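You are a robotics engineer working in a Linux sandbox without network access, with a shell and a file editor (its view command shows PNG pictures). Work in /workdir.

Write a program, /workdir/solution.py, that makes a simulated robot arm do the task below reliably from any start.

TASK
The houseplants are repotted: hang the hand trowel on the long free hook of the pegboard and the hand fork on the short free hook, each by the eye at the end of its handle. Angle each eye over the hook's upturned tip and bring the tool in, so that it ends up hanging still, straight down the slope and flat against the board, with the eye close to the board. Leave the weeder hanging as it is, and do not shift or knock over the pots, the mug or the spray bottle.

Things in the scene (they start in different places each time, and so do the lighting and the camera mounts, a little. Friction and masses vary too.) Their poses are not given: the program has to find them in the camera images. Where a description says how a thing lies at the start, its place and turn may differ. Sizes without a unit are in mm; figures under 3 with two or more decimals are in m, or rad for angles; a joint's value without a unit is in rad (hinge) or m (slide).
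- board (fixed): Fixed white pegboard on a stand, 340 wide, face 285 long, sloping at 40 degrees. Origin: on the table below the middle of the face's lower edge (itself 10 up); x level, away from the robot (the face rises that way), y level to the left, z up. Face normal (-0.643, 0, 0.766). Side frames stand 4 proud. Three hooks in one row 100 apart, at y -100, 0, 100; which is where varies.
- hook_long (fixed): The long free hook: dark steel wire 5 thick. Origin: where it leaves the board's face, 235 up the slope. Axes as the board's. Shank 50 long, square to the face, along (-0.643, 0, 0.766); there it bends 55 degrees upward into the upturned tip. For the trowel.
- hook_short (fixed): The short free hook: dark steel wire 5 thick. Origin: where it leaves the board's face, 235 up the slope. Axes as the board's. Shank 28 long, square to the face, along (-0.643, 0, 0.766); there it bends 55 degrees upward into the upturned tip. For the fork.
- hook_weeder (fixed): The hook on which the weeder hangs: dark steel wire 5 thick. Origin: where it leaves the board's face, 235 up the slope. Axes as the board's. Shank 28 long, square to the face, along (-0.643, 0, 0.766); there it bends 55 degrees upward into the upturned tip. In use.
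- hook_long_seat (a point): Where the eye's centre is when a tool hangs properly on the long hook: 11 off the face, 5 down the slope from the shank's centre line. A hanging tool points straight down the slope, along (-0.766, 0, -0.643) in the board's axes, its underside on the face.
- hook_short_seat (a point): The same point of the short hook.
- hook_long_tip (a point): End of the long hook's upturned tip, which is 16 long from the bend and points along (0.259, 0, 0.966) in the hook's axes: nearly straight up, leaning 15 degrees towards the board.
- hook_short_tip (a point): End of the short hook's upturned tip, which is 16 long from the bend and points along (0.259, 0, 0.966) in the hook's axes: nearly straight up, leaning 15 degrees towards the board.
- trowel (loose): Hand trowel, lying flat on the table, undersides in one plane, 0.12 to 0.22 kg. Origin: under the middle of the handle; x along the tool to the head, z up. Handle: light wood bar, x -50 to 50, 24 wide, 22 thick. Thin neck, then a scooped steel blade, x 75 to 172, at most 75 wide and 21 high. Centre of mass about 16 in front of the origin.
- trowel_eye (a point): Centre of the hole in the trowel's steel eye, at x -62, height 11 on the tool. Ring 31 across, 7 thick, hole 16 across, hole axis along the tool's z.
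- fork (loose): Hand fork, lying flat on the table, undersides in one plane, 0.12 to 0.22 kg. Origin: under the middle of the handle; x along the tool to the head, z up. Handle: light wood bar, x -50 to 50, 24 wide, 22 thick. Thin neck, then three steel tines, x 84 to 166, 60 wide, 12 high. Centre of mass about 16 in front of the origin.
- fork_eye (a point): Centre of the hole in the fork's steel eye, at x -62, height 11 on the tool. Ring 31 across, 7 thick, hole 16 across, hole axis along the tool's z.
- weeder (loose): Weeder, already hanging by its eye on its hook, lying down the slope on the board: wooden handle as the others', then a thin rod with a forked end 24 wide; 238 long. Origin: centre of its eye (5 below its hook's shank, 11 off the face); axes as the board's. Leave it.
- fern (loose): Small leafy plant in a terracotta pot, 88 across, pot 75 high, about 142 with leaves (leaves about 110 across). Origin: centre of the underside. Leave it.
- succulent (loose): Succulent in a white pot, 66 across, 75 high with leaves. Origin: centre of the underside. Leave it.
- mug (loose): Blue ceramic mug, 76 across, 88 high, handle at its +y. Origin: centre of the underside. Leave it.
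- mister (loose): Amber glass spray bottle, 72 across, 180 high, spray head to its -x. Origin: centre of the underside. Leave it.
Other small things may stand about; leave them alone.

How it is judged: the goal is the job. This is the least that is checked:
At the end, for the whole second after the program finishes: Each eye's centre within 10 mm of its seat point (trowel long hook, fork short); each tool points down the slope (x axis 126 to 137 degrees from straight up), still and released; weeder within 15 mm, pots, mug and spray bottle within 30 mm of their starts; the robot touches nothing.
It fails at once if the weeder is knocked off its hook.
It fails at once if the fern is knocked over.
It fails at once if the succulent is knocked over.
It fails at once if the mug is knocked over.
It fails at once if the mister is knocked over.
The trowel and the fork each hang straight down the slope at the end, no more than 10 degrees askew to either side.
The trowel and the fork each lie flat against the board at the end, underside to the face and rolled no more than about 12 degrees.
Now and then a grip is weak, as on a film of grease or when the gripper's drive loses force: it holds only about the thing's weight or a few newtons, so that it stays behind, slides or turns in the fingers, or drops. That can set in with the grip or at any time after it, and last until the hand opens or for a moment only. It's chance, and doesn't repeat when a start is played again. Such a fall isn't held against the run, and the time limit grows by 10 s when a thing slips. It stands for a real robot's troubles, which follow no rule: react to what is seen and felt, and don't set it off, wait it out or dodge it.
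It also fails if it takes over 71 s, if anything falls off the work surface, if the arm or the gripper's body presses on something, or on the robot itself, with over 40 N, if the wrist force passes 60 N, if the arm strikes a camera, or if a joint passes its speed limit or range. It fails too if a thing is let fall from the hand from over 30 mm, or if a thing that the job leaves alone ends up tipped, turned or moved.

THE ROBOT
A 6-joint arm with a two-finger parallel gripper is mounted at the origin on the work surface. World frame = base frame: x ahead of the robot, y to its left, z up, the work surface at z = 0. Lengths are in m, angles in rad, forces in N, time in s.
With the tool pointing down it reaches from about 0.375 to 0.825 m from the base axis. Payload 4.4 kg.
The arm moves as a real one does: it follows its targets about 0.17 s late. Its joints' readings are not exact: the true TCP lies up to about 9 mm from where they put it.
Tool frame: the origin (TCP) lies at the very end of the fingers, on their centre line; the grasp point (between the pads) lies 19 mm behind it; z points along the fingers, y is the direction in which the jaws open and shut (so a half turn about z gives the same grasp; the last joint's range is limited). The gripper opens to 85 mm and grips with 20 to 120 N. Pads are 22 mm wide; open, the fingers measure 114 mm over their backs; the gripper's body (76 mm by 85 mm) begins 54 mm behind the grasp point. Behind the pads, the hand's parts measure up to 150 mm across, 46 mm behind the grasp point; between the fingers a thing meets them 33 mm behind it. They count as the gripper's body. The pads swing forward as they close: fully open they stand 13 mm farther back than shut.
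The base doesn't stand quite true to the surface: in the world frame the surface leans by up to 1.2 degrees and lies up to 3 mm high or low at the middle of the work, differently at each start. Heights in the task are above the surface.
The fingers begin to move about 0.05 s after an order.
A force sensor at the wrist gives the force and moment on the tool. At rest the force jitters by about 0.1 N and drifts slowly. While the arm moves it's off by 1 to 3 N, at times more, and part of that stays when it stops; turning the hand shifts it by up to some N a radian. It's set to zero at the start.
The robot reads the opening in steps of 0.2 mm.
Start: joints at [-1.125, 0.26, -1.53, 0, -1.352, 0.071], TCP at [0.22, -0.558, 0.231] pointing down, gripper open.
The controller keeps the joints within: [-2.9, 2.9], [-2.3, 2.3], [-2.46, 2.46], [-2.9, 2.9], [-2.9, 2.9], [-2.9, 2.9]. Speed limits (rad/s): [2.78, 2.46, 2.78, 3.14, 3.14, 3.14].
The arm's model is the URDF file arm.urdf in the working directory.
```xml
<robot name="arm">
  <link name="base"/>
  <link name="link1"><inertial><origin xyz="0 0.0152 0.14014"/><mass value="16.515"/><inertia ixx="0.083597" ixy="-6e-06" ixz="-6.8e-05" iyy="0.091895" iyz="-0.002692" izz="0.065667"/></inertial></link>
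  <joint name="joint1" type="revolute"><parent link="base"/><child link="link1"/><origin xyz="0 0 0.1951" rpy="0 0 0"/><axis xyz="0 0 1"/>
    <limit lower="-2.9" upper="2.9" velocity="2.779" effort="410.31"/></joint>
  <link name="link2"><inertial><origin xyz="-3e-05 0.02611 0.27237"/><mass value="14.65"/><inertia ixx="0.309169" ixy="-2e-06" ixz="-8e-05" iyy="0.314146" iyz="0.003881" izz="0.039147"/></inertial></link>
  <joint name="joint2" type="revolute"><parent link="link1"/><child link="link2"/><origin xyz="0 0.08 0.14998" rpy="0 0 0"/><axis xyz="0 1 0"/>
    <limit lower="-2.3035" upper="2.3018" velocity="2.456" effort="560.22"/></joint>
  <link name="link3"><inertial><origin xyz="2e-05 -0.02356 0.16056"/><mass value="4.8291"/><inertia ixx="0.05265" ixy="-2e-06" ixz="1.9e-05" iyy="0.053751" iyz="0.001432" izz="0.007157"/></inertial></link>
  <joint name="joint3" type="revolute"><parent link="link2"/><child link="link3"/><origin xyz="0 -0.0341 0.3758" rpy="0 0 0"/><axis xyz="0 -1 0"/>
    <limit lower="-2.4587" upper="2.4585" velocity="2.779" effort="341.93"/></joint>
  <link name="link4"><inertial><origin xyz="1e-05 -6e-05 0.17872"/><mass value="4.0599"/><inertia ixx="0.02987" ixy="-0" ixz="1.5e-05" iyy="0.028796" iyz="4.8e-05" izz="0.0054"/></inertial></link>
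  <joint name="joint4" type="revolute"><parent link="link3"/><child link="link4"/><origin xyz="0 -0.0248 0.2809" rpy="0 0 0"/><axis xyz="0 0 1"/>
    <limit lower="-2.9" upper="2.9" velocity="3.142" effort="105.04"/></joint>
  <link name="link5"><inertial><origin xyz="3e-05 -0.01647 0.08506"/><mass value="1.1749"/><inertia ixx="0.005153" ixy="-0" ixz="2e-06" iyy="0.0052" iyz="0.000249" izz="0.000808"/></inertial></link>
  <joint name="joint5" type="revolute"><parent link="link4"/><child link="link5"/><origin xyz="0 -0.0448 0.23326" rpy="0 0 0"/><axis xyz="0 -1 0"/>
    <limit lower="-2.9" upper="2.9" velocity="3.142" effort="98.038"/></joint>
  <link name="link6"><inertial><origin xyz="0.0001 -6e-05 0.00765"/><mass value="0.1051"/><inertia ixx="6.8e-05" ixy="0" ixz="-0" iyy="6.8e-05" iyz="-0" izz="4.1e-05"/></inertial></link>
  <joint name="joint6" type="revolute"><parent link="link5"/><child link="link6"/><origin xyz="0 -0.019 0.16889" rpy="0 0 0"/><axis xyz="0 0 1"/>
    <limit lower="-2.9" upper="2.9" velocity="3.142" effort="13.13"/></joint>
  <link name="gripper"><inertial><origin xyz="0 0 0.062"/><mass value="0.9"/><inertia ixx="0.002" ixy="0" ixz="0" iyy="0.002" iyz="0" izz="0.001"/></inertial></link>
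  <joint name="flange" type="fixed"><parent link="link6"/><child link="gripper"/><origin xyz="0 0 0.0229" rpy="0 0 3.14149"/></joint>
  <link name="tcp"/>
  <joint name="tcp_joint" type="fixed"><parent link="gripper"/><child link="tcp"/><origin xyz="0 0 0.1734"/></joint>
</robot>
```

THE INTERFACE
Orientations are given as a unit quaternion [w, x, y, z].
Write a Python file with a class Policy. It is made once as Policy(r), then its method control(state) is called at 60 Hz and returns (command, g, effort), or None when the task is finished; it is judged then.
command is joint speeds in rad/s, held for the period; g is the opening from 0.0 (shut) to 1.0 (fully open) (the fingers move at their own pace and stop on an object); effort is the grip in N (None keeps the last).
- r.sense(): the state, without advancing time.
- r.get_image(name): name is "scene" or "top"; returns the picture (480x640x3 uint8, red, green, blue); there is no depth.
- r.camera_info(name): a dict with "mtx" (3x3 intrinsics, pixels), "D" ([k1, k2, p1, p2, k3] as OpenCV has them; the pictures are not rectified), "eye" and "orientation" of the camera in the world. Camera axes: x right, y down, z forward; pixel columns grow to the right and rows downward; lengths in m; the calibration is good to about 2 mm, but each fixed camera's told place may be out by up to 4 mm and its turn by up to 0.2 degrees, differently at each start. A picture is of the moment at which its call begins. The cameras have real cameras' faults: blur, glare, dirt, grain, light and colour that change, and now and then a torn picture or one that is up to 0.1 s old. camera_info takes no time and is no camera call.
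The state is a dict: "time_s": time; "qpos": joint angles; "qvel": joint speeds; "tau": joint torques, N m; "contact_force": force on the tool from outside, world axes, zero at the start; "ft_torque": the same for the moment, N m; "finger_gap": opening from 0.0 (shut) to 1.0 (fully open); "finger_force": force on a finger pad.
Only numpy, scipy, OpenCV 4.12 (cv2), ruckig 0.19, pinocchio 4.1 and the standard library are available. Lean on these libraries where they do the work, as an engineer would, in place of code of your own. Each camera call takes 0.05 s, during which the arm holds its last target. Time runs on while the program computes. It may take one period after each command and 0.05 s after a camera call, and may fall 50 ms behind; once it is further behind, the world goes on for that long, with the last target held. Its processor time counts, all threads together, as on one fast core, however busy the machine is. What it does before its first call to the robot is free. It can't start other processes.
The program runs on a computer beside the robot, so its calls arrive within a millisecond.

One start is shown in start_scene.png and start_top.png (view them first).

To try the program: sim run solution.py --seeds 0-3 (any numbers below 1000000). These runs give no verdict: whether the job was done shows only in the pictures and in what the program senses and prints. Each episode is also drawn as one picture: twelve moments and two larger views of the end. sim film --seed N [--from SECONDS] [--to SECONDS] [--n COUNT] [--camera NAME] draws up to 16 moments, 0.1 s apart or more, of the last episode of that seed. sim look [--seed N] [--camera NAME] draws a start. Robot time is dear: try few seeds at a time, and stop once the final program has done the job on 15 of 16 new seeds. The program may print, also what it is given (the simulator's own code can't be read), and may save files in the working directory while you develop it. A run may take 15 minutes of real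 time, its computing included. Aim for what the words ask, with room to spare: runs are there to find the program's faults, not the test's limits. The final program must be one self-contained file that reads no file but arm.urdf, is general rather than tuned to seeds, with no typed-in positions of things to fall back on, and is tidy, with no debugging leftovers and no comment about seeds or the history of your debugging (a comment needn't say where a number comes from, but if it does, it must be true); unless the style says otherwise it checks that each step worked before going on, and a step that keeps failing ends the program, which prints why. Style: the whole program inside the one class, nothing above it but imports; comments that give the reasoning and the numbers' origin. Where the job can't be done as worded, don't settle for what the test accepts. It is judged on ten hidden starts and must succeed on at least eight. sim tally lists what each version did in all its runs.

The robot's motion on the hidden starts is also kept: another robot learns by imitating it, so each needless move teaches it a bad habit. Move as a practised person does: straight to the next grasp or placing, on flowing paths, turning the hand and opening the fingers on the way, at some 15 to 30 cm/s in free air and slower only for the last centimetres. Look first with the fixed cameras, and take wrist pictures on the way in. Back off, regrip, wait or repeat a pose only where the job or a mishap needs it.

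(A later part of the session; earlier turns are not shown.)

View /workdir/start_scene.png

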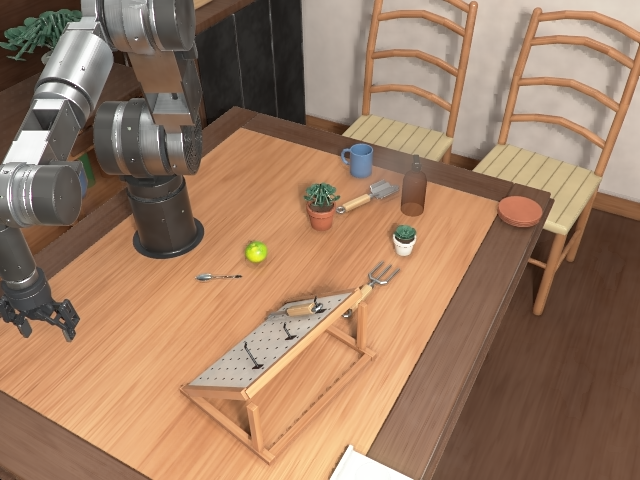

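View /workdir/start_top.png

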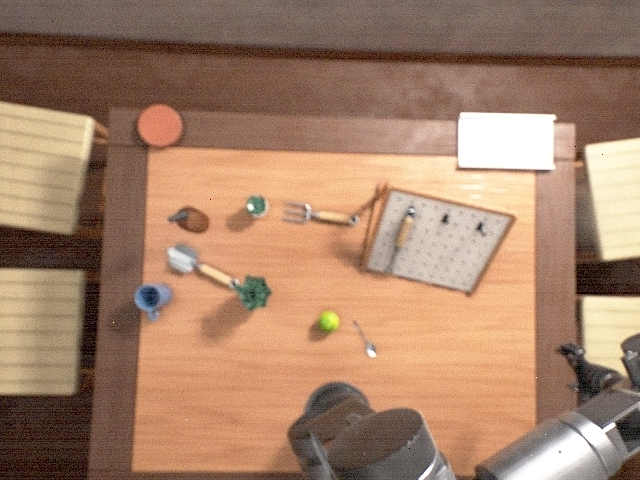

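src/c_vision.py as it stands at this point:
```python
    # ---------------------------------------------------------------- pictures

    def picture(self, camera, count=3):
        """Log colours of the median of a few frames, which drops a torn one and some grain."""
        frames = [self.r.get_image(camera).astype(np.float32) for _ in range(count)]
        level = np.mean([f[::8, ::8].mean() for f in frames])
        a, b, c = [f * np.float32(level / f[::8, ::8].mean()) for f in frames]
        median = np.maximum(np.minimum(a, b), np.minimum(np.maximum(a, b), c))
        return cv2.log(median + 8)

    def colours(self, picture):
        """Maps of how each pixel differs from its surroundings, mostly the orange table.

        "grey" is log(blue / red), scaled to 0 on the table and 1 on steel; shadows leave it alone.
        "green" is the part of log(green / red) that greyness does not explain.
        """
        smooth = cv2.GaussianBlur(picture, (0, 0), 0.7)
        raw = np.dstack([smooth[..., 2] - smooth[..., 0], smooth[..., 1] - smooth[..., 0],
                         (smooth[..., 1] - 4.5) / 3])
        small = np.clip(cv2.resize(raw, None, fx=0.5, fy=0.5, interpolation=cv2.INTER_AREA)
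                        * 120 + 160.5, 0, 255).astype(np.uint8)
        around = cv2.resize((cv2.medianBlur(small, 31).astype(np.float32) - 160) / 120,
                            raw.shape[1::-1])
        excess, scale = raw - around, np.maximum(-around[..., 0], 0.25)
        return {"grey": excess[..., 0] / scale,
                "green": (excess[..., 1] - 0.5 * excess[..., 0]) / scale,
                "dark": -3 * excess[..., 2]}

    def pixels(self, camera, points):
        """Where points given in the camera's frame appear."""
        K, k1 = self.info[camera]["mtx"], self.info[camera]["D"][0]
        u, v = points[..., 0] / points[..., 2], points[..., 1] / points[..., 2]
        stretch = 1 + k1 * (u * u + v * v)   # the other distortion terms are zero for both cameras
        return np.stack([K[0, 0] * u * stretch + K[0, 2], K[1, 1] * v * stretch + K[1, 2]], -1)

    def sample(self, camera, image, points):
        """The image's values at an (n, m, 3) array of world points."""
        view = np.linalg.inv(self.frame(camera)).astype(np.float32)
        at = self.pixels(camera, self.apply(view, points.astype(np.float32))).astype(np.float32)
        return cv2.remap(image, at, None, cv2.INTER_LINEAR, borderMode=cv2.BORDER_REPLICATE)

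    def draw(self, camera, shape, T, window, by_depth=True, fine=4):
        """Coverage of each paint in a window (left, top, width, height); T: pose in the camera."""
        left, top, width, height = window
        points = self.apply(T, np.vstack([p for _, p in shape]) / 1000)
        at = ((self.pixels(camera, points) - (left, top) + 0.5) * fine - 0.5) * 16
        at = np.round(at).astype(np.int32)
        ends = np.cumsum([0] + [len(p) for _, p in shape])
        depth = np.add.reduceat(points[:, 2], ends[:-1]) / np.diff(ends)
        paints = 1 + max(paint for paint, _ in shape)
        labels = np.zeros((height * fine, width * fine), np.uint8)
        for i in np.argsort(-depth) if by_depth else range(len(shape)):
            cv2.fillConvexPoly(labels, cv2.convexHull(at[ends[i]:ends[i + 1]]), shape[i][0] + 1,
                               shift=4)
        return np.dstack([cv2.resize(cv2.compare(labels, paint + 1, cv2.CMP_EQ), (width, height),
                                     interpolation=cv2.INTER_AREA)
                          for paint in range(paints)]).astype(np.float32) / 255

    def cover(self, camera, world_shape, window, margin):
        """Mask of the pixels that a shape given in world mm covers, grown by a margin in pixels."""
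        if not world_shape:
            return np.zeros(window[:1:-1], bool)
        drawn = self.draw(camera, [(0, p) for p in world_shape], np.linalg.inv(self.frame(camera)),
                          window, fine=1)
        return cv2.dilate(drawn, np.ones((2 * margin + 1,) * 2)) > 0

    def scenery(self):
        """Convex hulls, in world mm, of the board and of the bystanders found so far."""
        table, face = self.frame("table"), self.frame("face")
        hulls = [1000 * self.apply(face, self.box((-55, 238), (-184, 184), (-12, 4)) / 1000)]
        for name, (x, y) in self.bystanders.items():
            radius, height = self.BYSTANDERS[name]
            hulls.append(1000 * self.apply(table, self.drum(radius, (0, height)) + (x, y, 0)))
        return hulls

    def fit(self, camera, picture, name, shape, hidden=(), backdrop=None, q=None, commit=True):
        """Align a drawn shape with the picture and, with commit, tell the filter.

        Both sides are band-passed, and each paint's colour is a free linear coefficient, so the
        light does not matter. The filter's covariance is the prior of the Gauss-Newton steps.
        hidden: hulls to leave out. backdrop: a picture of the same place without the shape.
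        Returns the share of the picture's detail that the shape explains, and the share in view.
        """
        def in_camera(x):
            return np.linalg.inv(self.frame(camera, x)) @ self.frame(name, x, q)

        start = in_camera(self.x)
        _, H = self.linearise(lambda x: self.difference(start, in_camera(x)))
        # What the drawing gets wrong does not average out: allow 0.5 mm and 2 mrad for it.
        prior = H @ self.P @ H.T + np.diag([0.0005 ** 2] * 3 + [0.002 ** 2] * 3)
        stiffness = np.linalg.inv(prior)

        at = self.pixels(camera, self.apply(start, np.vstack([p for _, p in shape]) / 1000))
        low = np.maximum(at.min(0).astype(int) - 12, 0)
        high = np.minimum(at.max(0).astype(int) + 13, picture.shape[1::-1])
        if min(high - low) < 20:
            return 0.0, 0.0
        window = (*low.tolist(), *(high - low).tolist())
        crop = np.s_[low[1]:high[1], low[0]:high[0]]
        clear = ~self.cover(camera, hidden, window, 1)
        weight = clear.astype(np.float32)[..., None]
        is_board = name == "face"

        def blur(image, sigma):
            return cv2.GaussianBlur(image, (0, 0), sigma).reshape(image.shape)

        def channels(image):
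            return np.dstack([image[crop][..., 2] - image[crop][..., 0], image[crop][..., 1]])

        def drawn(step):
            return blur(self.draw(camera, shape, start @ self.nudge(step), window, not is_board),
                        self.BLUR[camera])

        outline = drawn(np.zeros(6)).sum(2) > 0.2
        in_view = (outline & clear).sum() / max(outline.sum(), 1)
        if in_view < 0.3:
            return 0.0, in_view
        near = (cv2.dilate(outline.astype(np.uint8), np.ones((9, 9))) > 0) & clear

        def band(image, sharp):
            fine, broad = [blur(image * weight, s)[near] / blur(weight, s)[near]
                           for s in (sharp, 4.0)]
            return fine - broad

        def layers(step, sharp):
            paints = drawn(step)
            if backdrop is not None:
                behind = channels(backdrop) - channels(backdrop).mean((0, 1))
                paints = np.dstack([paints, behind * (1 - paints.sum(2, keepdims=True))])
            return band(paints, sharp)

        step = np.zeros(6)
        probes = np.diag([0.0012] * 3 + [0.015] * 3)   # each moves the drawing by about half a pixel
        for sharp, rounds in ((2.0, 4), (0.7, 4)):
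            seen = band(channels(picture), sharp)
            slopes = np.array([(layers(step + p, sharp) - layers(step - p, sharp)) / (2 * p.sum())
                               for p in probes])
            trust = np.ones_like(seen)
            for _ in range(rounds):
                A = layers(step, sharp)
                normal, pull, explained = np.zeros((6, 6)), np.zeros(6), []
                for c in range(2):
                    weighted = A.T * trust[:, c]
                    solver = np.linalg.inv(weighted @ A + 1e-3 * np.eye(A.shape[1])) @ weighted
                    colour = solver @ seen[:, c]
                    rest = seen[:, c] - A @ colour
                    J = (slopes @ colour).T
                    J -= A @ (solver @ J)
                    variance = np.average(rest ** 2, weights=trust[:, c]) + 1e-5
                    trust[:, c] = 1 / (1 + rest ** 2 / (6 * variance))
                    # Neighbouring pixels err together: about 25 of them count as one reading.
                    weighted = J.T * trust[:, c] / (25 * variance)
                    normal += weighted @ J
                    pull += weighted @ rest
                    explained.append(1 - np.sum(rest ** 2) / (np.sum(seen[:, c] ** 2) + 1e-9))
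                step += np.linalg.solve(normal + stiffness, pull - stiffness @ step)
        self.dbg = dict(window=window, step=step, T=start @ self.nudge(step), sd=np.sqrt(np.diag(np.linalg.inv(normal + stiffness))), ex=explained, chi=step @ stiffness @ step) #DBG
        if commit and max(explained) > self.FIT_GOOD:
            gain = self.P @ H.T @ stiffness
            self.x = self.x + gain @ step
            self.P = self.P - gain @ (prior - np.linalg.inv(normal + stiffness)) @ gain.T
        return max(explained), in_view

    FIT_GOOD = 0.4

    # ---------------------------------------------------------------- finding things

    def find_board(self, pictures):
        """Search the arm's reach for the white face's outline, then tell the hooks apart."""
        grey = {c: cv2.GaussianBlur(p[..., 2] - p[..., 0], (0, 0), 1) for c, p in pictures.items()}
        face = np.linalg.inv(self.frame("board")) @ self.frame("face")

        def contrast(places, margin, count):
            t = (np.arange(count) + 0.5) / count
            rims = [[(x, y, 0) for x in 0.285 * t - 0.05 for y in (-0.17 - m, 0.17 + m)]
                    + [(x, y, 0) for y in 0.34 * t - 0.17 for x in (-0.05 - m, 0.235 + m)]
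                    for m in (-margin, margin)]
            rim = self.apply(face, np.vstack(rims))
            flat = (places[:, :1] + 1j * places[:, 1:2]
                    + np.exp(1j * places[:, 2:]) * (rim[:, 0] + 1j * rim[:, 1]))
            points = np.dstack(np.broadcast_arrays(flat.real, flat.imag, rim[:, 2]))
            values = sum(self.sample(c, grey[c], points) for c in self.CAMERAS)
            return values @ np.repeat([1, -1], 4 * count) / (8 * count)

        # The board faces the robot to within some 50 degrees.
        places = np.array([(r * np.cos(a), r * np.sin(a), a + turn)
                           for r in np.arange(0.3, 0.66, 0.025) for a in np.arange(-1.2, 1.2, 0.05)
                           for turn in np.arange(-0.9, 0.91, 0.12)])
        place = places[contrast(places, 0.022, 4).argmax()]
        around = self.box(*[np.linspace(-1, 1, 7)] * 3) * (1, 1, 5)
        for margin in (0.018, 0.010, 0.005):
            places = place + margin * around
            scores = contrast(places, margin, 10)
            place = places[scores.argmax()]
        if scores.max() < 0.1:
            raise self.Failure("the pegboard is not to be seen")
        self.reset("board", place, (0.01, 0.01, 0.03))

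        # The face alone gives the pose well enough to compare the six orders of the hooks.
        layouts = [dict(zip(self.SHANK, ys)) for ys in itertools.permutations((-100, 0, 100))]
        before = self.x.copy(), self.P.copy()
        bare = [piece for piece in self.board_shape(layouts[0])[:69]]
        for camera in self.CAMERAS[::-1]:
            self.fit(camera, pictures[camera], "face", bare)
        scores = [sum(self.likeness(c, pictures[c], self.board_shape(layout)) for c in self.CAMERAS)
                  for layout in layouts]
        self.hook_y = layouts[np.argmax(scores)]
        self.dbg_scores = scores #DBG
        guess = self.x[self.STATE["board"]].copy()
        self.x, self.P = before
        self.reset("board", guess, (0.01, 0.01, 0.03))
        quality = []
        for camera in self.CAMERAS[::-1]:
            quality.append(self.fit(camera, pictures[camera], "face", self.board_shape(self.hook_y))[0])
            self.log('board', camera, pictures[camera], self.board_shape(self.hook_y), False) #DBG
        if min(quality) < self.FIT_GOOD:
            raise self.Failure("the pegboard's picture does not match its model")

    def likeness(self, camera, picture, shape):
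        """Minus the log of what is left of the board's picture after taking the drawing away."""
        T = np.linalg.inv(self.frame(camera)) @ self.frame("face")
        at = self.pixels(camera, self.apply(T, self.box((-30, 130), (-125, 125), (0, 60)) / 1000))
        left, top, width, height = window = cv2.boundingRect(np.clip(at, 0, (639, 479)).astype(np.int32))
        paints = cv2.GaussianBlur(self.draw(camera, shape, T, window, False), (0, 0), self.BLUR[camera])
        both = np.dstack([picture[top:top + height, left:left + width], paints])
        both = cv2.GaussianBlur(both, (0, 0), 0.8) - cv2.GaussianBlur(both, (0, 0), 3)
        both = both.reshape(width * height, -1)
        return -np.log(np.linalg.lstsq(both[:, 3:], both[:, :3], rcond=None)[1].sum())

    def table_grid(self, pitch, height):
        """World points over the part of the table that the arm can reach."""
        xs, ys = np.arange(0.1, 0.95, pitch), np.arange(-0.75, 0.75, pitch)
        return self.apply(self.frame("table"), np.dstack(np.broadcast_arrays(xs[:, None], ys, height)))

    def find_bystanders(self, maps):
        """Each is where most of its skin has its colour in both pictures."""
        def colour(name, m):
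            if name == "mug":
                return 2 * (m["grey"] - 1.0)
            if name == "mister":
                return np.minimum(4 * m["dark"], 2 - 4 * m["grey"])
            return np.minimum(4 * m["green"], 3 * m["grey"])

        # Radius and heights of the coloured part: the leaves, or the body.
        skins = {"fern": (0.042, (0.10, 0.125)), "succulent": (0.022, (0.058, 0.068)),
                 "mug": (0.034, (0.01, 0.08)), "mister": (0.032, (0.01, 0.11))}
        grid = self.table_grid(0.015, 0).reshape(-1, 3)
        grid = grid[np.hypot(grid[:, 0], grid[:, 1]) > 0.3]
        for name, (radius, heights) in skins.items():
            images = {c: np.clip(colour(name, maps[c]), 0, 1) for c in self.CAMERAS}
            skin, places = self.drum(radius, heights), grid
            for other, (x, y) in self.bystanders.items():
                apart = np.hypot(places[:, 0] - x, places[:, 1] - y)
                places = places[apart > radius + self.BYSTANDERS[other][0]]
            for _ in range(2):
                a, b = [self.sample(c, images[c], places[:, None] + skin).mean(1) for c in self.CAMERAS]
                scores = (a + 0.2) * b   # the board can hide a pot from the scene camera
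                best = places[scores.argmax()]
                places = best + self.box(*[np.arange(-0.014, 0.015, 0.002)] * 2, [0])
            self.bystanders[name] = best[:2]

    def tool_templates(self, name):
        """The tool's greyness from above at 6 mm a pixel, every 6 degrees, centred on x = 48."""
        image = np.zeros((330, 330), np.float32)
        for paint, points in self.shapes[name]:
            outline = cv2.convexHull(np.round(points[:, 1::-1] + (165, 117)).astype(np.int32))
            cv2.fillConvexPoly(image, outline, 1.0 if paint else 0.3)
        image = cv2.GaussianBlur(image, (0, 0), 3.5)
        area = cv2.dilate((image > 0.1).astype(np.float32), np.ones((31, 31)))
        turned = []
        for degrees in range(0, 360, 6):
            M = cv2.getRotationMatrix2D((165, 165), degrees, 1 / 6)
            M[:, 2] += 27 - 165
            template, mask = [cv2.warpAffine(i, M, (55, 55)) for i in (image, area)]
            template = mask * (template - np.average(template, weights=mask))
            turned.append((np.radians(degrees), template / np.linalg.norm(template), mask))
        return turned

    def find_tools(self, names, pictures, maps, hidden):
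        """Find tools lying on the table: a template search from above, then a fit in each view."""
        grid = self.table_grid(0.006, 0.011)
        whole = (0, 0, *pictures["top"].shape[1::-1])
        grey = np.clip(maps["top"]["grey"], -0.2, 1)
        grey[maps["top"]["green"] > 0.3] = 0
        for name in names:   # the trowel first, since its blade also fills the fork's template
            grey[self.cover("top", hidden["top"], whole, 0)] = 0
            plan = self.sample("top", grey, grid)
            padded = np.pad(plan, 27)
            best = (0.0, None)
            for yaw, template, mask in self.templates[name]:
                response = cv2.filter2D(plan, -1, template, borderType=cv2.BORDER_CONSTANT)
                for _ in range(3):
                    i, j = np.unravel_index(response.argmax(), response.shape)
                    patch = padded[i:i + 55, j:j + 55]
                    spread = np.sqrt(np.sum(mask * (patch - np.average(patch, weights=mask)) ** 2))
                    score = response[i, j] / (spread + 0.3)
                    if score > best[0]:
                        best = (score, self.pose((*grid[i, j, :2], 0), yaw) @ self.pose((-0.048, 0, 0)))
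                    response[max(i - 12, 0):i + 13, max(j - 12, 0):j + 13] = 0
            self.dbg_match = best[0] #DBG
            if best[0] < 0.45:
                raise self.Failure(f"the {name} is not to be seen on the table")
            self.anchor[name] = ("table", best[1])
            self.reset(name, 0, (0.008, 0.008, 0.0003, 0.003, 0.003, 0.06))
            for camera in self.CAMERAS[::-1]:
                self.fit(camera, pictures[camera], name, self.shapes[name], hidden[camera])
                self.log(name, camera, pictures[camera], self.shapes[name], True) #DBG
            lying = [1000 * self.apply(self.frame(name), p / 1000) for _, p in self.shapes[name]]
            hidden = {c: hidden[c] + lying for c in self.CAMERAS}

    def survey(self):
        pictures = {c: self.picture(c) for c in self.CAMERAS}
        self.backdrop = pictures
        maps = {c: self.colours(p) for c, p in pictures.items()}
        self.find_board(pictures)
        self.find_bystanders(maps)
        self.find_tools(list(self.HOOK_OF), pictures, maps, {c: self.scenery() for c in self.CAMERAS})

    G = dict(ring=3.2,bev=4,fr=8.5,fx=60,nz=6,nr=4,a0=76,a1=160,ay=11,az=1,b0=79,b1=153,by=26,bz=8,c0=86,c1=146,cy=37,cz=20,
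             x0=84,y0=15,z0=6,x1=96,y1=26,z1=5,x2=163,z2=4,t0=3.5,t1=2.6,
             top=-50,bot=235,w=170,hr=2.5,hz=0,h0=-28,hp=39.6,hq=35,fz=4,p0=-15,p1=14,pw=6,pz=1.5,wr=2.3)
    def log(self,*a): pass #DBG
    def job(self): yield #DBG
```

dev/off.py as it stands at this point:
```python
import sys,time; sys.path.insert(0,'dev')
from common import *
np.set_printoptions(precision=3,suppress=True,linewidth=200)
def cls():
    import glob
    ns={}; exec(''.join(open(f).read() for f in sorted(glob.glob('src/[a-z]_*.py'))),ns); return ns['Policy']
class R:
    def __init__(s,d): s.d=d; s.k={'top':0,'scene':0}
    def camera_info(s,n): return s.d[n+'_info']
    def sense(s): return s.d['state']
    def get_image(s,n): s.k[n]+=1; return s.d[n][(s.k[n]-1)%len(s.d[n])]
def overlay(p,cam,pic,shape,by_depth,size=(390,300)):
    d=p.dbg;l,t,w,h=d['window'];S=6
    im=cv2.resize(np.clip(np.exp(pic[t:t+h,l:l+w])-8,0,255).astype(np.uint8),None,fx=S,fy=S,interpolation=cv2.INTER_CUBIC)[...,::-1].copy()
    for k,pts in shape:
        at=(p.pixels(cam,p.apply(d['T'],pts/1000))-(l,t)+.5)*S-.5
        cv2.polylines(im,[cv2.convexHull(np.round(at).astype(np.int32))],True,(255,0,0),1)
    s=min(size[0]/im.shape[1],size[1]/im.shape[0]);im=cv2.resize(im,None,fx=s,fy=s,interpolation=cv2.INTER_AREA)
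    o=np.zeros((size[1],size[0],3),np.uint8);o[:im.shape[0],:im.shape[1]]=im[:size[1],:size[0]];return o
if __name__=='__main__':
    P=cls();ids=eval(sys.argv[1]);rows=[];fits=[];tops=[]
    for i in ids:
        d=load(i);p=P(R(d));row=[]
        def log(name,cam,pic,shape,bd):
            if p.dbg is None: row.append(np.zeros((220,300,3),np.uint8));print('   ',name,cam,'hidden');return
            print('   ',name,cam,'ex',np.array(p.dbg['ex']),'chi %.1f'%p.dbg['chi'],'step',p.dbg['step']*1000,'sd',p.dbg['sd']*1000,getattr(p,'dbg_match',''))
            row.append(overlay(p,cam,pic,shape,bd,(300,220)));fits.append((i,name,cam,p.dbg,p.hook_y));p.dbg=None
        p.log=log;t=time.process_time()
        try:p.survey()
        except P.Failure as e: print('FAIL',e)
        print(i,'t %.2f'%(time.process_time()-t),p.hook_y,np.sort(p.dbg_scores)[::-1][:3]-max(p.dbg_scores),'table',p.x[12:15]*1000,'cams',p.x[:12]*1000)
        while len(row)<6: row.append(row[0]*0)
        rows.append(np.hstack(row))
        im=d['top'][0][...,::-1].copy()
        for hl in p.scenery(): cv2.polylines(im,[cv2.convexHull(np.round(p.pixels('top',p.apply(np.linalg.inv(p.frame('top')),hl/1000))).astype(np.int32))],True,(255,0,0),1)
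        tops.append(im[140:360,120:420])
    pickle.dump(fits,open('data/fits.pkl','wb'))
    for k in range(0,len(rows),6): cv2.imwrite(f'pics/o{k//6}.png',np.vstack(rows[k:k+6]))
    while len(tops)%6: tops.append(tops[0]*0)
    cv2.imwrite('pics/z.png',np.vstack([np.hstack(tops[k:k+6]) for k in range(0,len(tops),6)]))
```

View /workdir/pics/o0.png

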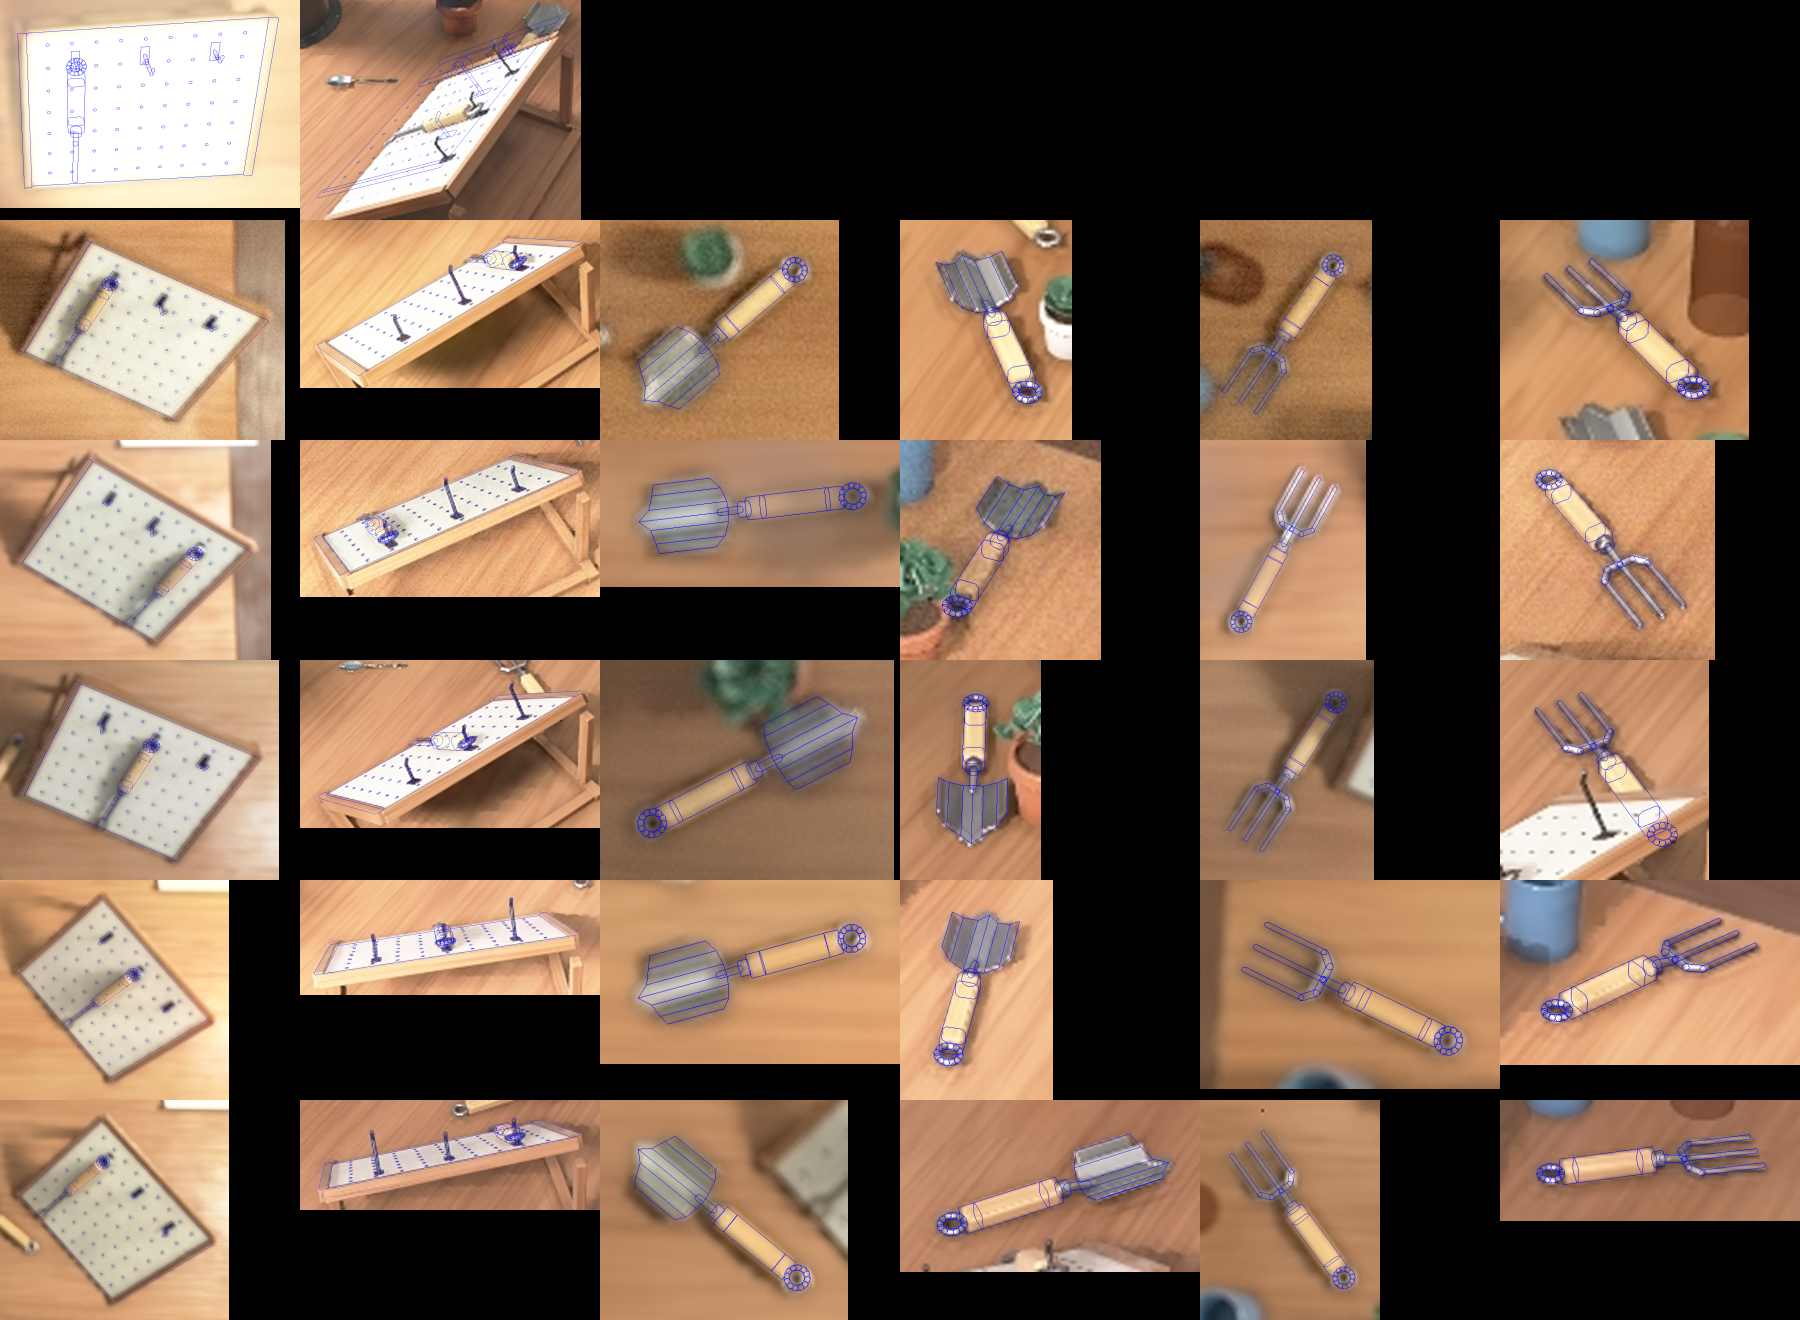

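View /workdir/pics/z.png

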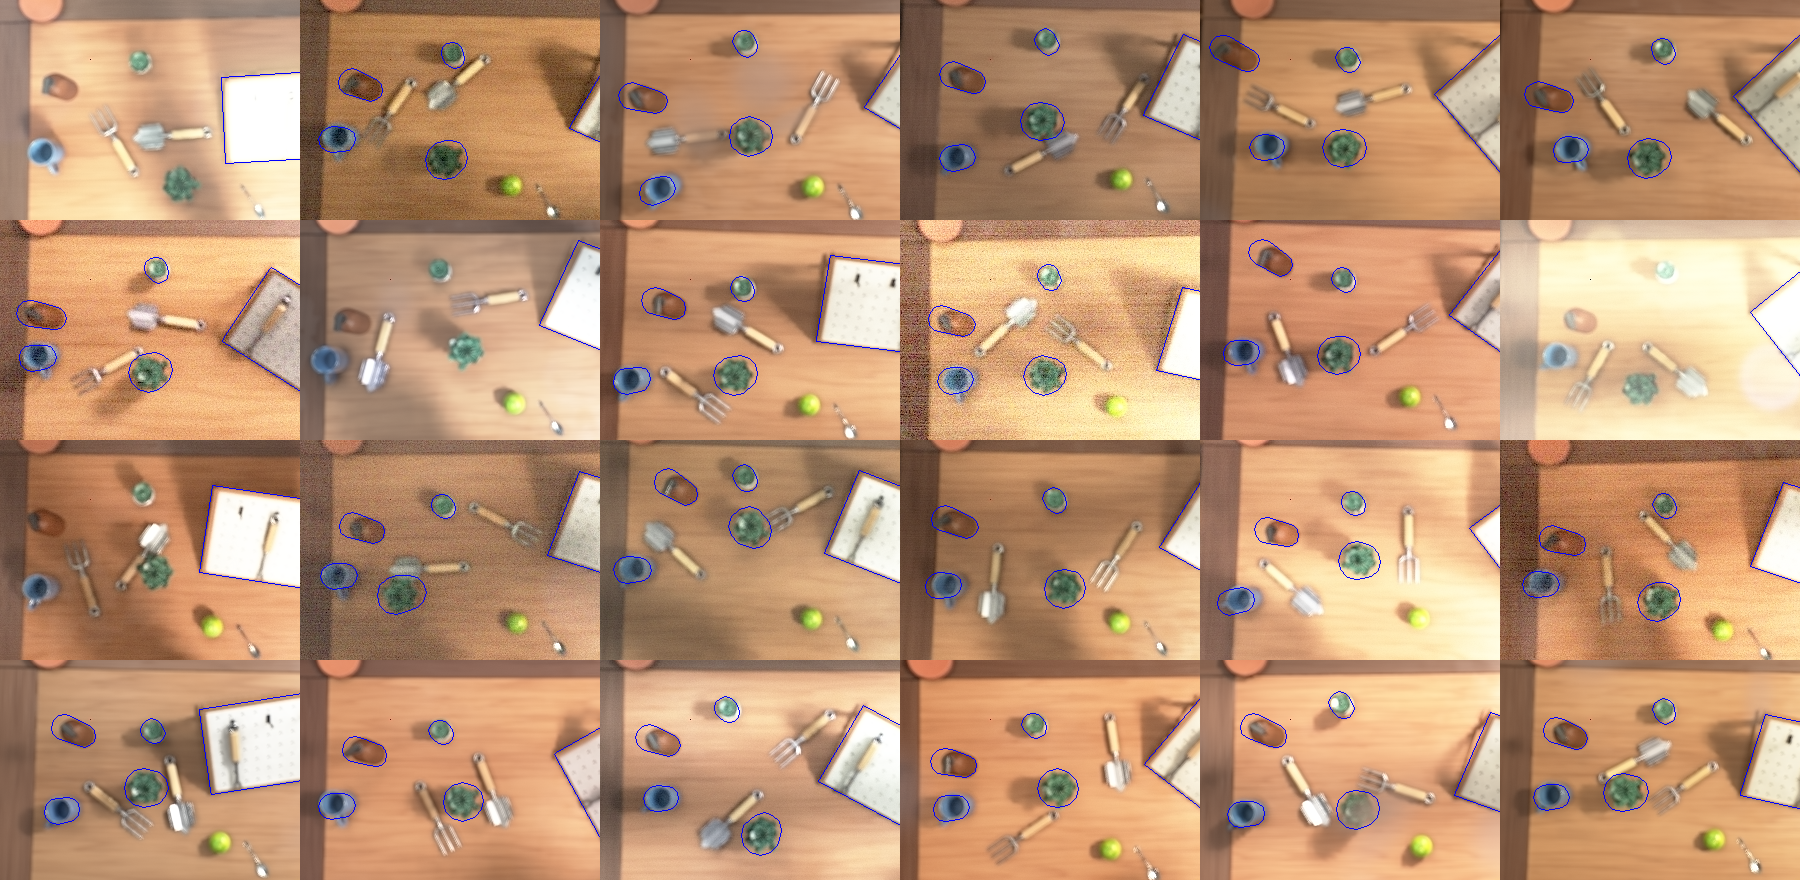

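```bash
cd /workdir; python3 - <<'E'
s=open('src/c_vision.py').read()
s=s.replace("""            paints = drawn(step)
            if backdrop is not None:
                behind = channels(backdrop) - channels(backdrop).mean((0, 1))
                paints = np.dstack([paints, behind * (1 - paints.sum(2, keepdims=True))])
            return band(paints, sharp)
""","""            paints = drawn(step)
            # Bright parts bloom: a layer along the edges keeps that from passing for nearness.
            whole = paints.sum(2, keepdims=True)
            extra = [whole * (1 - whole)]
            if backdrop is not None:
                extra.append((channels(backdrop) - channels(backdrop).mean((0, 1))) * (1 - whole))
            return band(np.dstack([paints] + extra), sharp)
""")
s=s.replace("""        # What the drawing gets wrong does not average out: allow 0.5 mm and 2 mrad for it.
        prior = H @ self.P @ H.T + np.diag([0.0005 ** 2] * 3 + [0.002 ** 2] * 3)
""","""        # What the drawing gets wrong does not average out. Allow 0.5 mm and 4 mrad for that, and
        # 1 % along the line of sight, where only the apparent size tells.
        prior = H @ self.P @ H.T + np.diag([0.0005 ** 2] * 3 + [0.004 ** 2] * 3)
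        sight = start[:3, 3] @ start[:3, :3]
        prior[:3, :3] += 0.01 ** 2 * np.outer(sight, sight)
""")
s=s.replace("ex=explained,","ex=explained, layers=layers, seen=seen, trust=trust, slopes=slopes, shape=shape, stiff=stiffness,")
open('src/c_vision.py','w').write(s)
s=open('dev/off.py').read()
s=s.replace("    pickle.dump(fits,open('data/fits.pkl','wb'))\n","")
open('dev/off.py','w').write(s)
E
cat > dev/cal.py <<'E'
from off import *
from multiprocessing import Pool
P=cls()
KEYS={'board':'top bot w hr hz h0 hp hq fz p0 p1 pw pz wr'.split(),'trowel':'ring bev fr fx nz nr a0 a1 ay az b0 b1 by bz c0 c1 cy cz'.split(),'fork':'ring bev fr fx nz nr x0 y0 z0 x1 y1 z1 x2 z2 t0 t1'.split()}
ALL=list(P.G)
def one(a):
    i,G,B=a;P.G=dict(G);P.BLUR=dict(B);p=P(R(load(i)));N=np.zeros((len(ALL)+2,)*2);b=np.zeros(len(N));out=[]
    def log(name,cam,pic,shape,bd):
        d=p.dbg;p.dbg=None
        if d is None or max(d['ex'])<.6: return
        mk=(lambda:p.board_shape(p.hook_y)) if name=='board' else (lambda:p.tool_shape(name))
        orig=list(d['shape']);A=d['layers'](d['step'],.7);D=[];idx=[]
        for k in KEYS[name]:
            h=.3 if k in('hp','hq') else .8;v=[]
            for s in(1,-1):
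                P.G[k]=G[k]+s*h;d['shape'][:]=mk();v.append(d['layers'](d['step'],.7))
            P.G[k]=G[k];D.append((v[0]-v[1])/2/h);idx.append(ALL.index(k))
        d['shape'][:]=orig;v=[]
        for s in(1,-1): P.BLUR[cam]=B[cam]+s*.1;v.append(d['layers'](d['step'],.7))
        P.BLUR[cam]=B[cam];D.append((v[0]-v[1])/.2/10);idx.append(len(ALL)+(cam=='top'))
        S=np.concatenate([d['slopes'],np.array(D)]);n=np.zeros((len(S),)*2);g=np.zeros(len(S))
        for c in range(2):
            w=d['trust'][:,c];W=A.T*w;sol=np.linalg.inv(W@A+1e-3*np.eye(A.shape[1]))@W;col=sol@d['seen'][:,c];r=d['seen'][:,c]-A@col
            J=(S@col).T;J-=A@(sol@J);var=np.average(r**2,weights=w);n+=J.T*w@J/var/25;g+=J.T*w@r/var/25
        n[:6,:6]+=d['stiff'];g[:6]-=d['stiff']@d['step']
        K=n[6:,:6]@np.linalg.inv(n[:6,:6]);N[np.ix_(idx,idx)]+=n[6:,6:]-K@n[:6,6:];b[idx]+=g[6:]-K@g[:6]
        out.append((name,cam,d['ex'][0],d['ex'][1],d['chi']))
    p.log=log
    try:p.survey()
    except P.Failure: print('fail',i);return N*0,b*0,[],np.zeros(15)
    return N,b,out,p.x[:15]
G=dict(P.G);B=dict(P.BLUR)
fixed=sys.argv[2].split(',')
with Pool(4) as pool:
  for it in range(int(sys.argv[1])):
    r=pool.map(one,[(i,G,B) for i in range(24)]);N=sum(a[0] for a in r);b=sum(a[1] for a in r)
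    lam=np.array([1e9 if k in fixed else 1. for k in ALL]+[1,1])
    st=np.linalg.solve(N+np.diag(lam),b)
    for k,s in zip(ALL,st):G[k]=round(float(G[k]+np.clip(s,-2,2)),2)
    B['scene']+=st[-2]/10;B['top']+=st[-1]/10
    o=[x for a in r for x in a[2]]
    for n in KEYS: print(n,[np.mean([x[2:] for x in o if x[:2]==(n,c)],0) for c in('top','scene')])
    X=np.array([a[3] for a in r])*1000;print('mean',X.mean(0),'\nsd',X.std(0));print(G,B)
E
export OMP_NUM_THREADS=1 OPENBLAS_NUM_THREADS=1; time python3 dev/cal.py 6 top,bot,w,fz
```

```text
board [array([0.84 , 0.63 , 3.173]), array([0.813, 0.694, 6.75 ])]
trowel [array([0.792, 0.611, 0.938]), array([0.827, 0.516, 7.468])]
fork [array([0.794, 0.684, 0.876]), array([0.807, 0.54 , 5.372])]
mean [ 0.275  0.305  0.709 -0.738  0.138  0.062  0.503 -0.093 -1.268 -0.208 -0.244  0.013 -0.578 -3.057  3.746] 
sd [1.125 1.319 0.681 0.802 0.922 0.39  0.855 1.038 0.966 0.498 0.476 0.77  0.943 9.97  9.452]
{'ring': 4.22, 'bev': 4.49, 'fr': 8.38, 'fx': 60.9, 'nz': 6.4, 'nr': 4.9, 'a0': 75.55, 'a1': 160.9, 'ay': 13.0, 'az': 1.44, 'b0': 78.45, 'b1': 152.88, 'by': 27.39, 'bz': 8.43, 'c0': 85.39, 'c1': 144.0, 'cy': 37.97, 'cz': 19.5, 'x0': 84.26, 'y0': 15.62, 'z0': 7.11, 'x1': 95.93, 'y1': 26.06, 'z1': 6.42, 'x2': 162.82, 'z2': 3.5, 't0': 4.53, 't1': 3.22, 'top': -50.0, 'bot': 235.0, 'w': 170.0, 'hr': 2.07, 'hz': -0.02, 'h0': -28.47, 'hp': 39.52, 'hq': 34.96, 'fz': 4.0, 'p0': -14.15, 'p1': 12.29, 'pw': 5.33, 'pz': 1.38, 'wr': 1.35} {'scene': np.float64(0.7241761907477147), 'top': np.float64(1.4937186662855666)}
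board [array([0.852, 0.652, 4.406]), array([0.836, 0.703, 6.53 ])]
trowel [array([0.841, 0.607, 1.047]), array([0.872, 0.545, 6.808])]
fork [array([0.841, 0.673, 0.871]), array([0.854, 0.563, 4.047])]
mean [ 0.287  0.335  0.774 -0.683  0.082  0.022  0.542 -0.005 -0.987 -0.203 -0.174  0.078 -0.224 -2.323  3.648] 
sd [ 1.18   1.328  0.639  0.778  0.958  0.36   0.893  1.084  0.984  0.57   0.396  0.778  1.    10.386 10.053]
{'ring': 4.59, 'bev': 4.93, 'fr': 8.36, 'fx': 61.25, 'nz': 6.41, 'nr': 5.26, 'a0': 74.99, 'a1': 161.33, 'ay': 14.42, 'az': 1.53, 'b0': 77.95, 'b1': 152.07, 'by': 27.84, 'bz': 8.6, 'c0': 85.08, 'c1': 142.0, 'cy': 38.42, 'cz': 18.96, 'x0': 84.3, 'y0': 15.97, 'z0': 7.81, 'x1': 95.85, 'y1': 26.03, 'z1': 7.12, 'x2': 162.52, 'z2': 3.38, 't0': 5.04, 't1': 3.56, 'top': -50.0, 'bot': 235.0, 'w': 170.0, 'hr': 1.88, 'hz': 0.01, 'h0': -28.43, 'hp': 39.41, 'hq': 34.86, 'fz': 4.0, 'p0': -13.33, 'p1': 11.91, 'pw': 5.02, 'pz': 1.28, 'wr': 1.15} {'scene': np.float64(0.7954851865140267), 'top': np.float64(1.6317123256381068)}
board [array([0.853, 0.652, 5.033]), array([0.85 , 0.73 , 7.269])]
trowel [array([0.859, 0.604, 1.206]), array([0.884, 0.548, 8.001])]
fork [array([0.855, 0.661, 0.643]), array([0.862, 0.555, 3.897])]
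mean [ 0.285  0.387  0.804 -0.704  0.093  0.032  0.528 -0.026 -1.136 -0.188 -0.167  0.06  -0.314 -2.554  3.684] 
sd [ 1.173  1.354  0.687  0.755  0.97   0.406  0.895  1.064  1.022  0.576  0.417  0.82   1.203 10.733  9.807]
{'ring': 4.77, 'bev': 5.16, 'fr': 8.4, 'fx': 61.51, 'nz': 6.47, 'nr': 5.42, 'a0': 74.42, 'a1': 162.09, 'ay': 14.29, 'az': 1.47, 'b0': 77.9, 'b1': 150.84, 'by': 28.46, 'bz': 9.09, 'c0': 84.82, 'c1': 140.41, 'cy': 38.67, 'cz': 18.69, 'x0': 84.53, 'y0': 16.24, 'z0': 8.01, 'x1': 95.86, 'y1': 26.02, 'z1': 7.4, 'x2': 162.71, 'z2': 3.36, 't0': 5.25, 't1': 3.71, 'top': -50.0, 'bot': 235.0, 'w': 170.0, 'hr': 1.85, 'hz': 0.02, 'h0': -28.26, 'hp': 39.34, 'hq': 34.81, 'fz': 4.0, 'p0': -12.77, 'p1': 11.59, 'pw': 4.84, 'pz': 1.31, 'wr': 1.08} {'scene': np.float64(0.8338133290316291), 'top': np.float64(1.708350702324895)}
board [array([0.858, 0.654, 5.318]), array([0.847, 0.722, 7.211])]
trowel [array([0.867, 0.598, 1.389]), array([0.89 , 0.552, 7.508])]
fork [array([0.86 , 0.652, 0.905]), array([0.866, 0.556, 4.22 ])]
mean [ 0.36   0.375  0.821 -0.664  0.084  0.1    0.583  0.03  -0.975 -0.113 -0.171  0.056 -0.148 -1.918  3.258] 
sd [ 1.146  1.372  0.656  0.762  0.978  0.387  0.912  1.077  0.998  0.561  0.405  0.814  1.108 11.09   9.771]
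{'ring': 4.82, 'bev': 5.22, 'fr': 8.42, 'fx': 61.45, 'nz': 6.41, 'nr': 5.48, 'a0': 73.96, 'a1': 162.64, 'ay': 13.85, 'az': 1.25, 'b0': 77.62, 'b1': 149.92, 'by': 28.66, 'bz': 9.29, 'c0': 84.58, 'c1': 139.34, 'cy': 38.75, 'cz': 18.5, 'x0': 84.45, 'y0': 16.5, 'z0': 8.16, 'x1': 95.92, 'y1': 26.02, 'z1': 7.55, 'x2': 162.61, 'z2': 3.39, 't0': 5.34, 't1': 3.8, 'top': -50.0, 'bot': 235.0, 'w': 170.0, 'hr': 1.96, 'hz': 0.01, 'h0': -28.16, 'hp': 39.29, 'hq': 34.77, 'fz': 4.0, 'p0': -12.38, 'p1': 11.63, 'pw': 4.83, 'pz': 1.2, 'wr': 1.03} {'scene': np.float64(0.8633008743536644), 'top': np.float64(1.7557135731507978)}
board [array([0.86 , 0.655, 6.015]), array([0.848, 0.716, 7.265])]
trowel [array([0.872, 0.598, 1.298]), array([0.892, 0.554, 7.396])]
fork [array([0.861, 0.647, 0.891]), array([0.865, 0.552, 4.085])]
mean [ 0.335  0.387  0.768 -0.636  0.112  0.102  0.52   0.064 -0.905 -0.135 -0.154  0.018 -0.101 -2.034  3.374] 
sd [ 1.16   1.387  0.63   0.761  0.947  0.385  0.899  1.073  1.037  0.566  0.44   0.782  1.181 11.066 10.025]
{'ring': 4.83, 'bev': 5.29, 'fr': 8.42, 'fx': 61.55, 'nz': 6.38, 'nr': 5.51, 'a0': 73.63, 'a1': 164.06, 'ay': 12.58, 'az': 0.72, 'b0': 77.42, 'b1': 149.85, 'by': 28.43, 'bz': 8.98, 'c0': 84.39, 'c1': 139.0, 'cy': 38.76, 'cz': 18.34, 'x0': 84.54, 'y0': 16.47, 'z0': 8.14, 'x1': 96.09, 'y1': 26.02, 'z1': 7.5, 'x2': 162.69, 'z2': 3.37, 't0': 5.36, 't1': 3.84, 'top': -50.0, 'bot': 235.0, 'w': 170.0, 'hr': 1.85, 'hz': 0.04, 'h0': -27.93, 'hp': 39.22, 'hq': 34.75, 'fz': 4.0, 'p0': -12.03, 'p1': 11.74, 'pw': 4.81, 'pz': 1.21, 'wr': 1.02} {'scene': np.float64(0.8745134297417285), 'top': np.float64(1.7796716745315682)}
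board [array([0.858, 0.653, 5.51 ]), array([0.847, 0.712, 7.486])]
trowel [array([0.873, 0.597, 1.362]), array([0.894, 0.552, 7.558])]
fork [array([0.863, 0.646, 0.927]), array([0.868, 0.551, 3.755])]
mean [ 0.373  0.396  0.791 -0.666  0.073  0.083  0.581  0.077 -0.912 -0.135 -0.152  0.081 -0.085 -2.232  3.767] 
sd [ 1.19   1.392  0.65   0.74   0.953  0.402  0.916  1.145  1.07   0.548  0.396  0.827  1.182 10.033  9.701]
{'ring': 4.85, 'bev': 5.36, 'fr': 8.43, 'fx': 61.63, 'nz': 6.36, 'nr': 5.51, 'a0': 73.29, 'a1': 165.13, 'ay': 11.77, 'az': 0.42, 'b0': 77.44, 'b1': 149.4, 'by': 28.46, 'bz': 9.05, 'c0': 84.17, 'c1': 138.96, 'cy': 38.78, 'cz': 18.3, 'x0': 84.54, 'y0': 16.48, 'z0': 8.19, 'x1': 96.03, 'y1': 25.99, 'z1': 7.51, 'x2': 162.61, 'z2': 3.42, 't0': 5.41, 't1': 3.87, 'top': -50.0, 'bot': 235.0, 'w': 170.0, 'hr': 1.85, 'hz': 0.02, 'h0': -27.81, 'hp': 39.16, 'hq': 34.74, 'fz': 4.0, 'p0': -11.93, 'p1': 11.62, 'pw': 4.81, 'pz': 1.21, 'wr': 1.01} {'scene': np.float64(0.8780507547584536), 'top': np.float64(1.783028902163486)}

real	1m15.014s
user	4m45.587s
sys	0m1.087s
```

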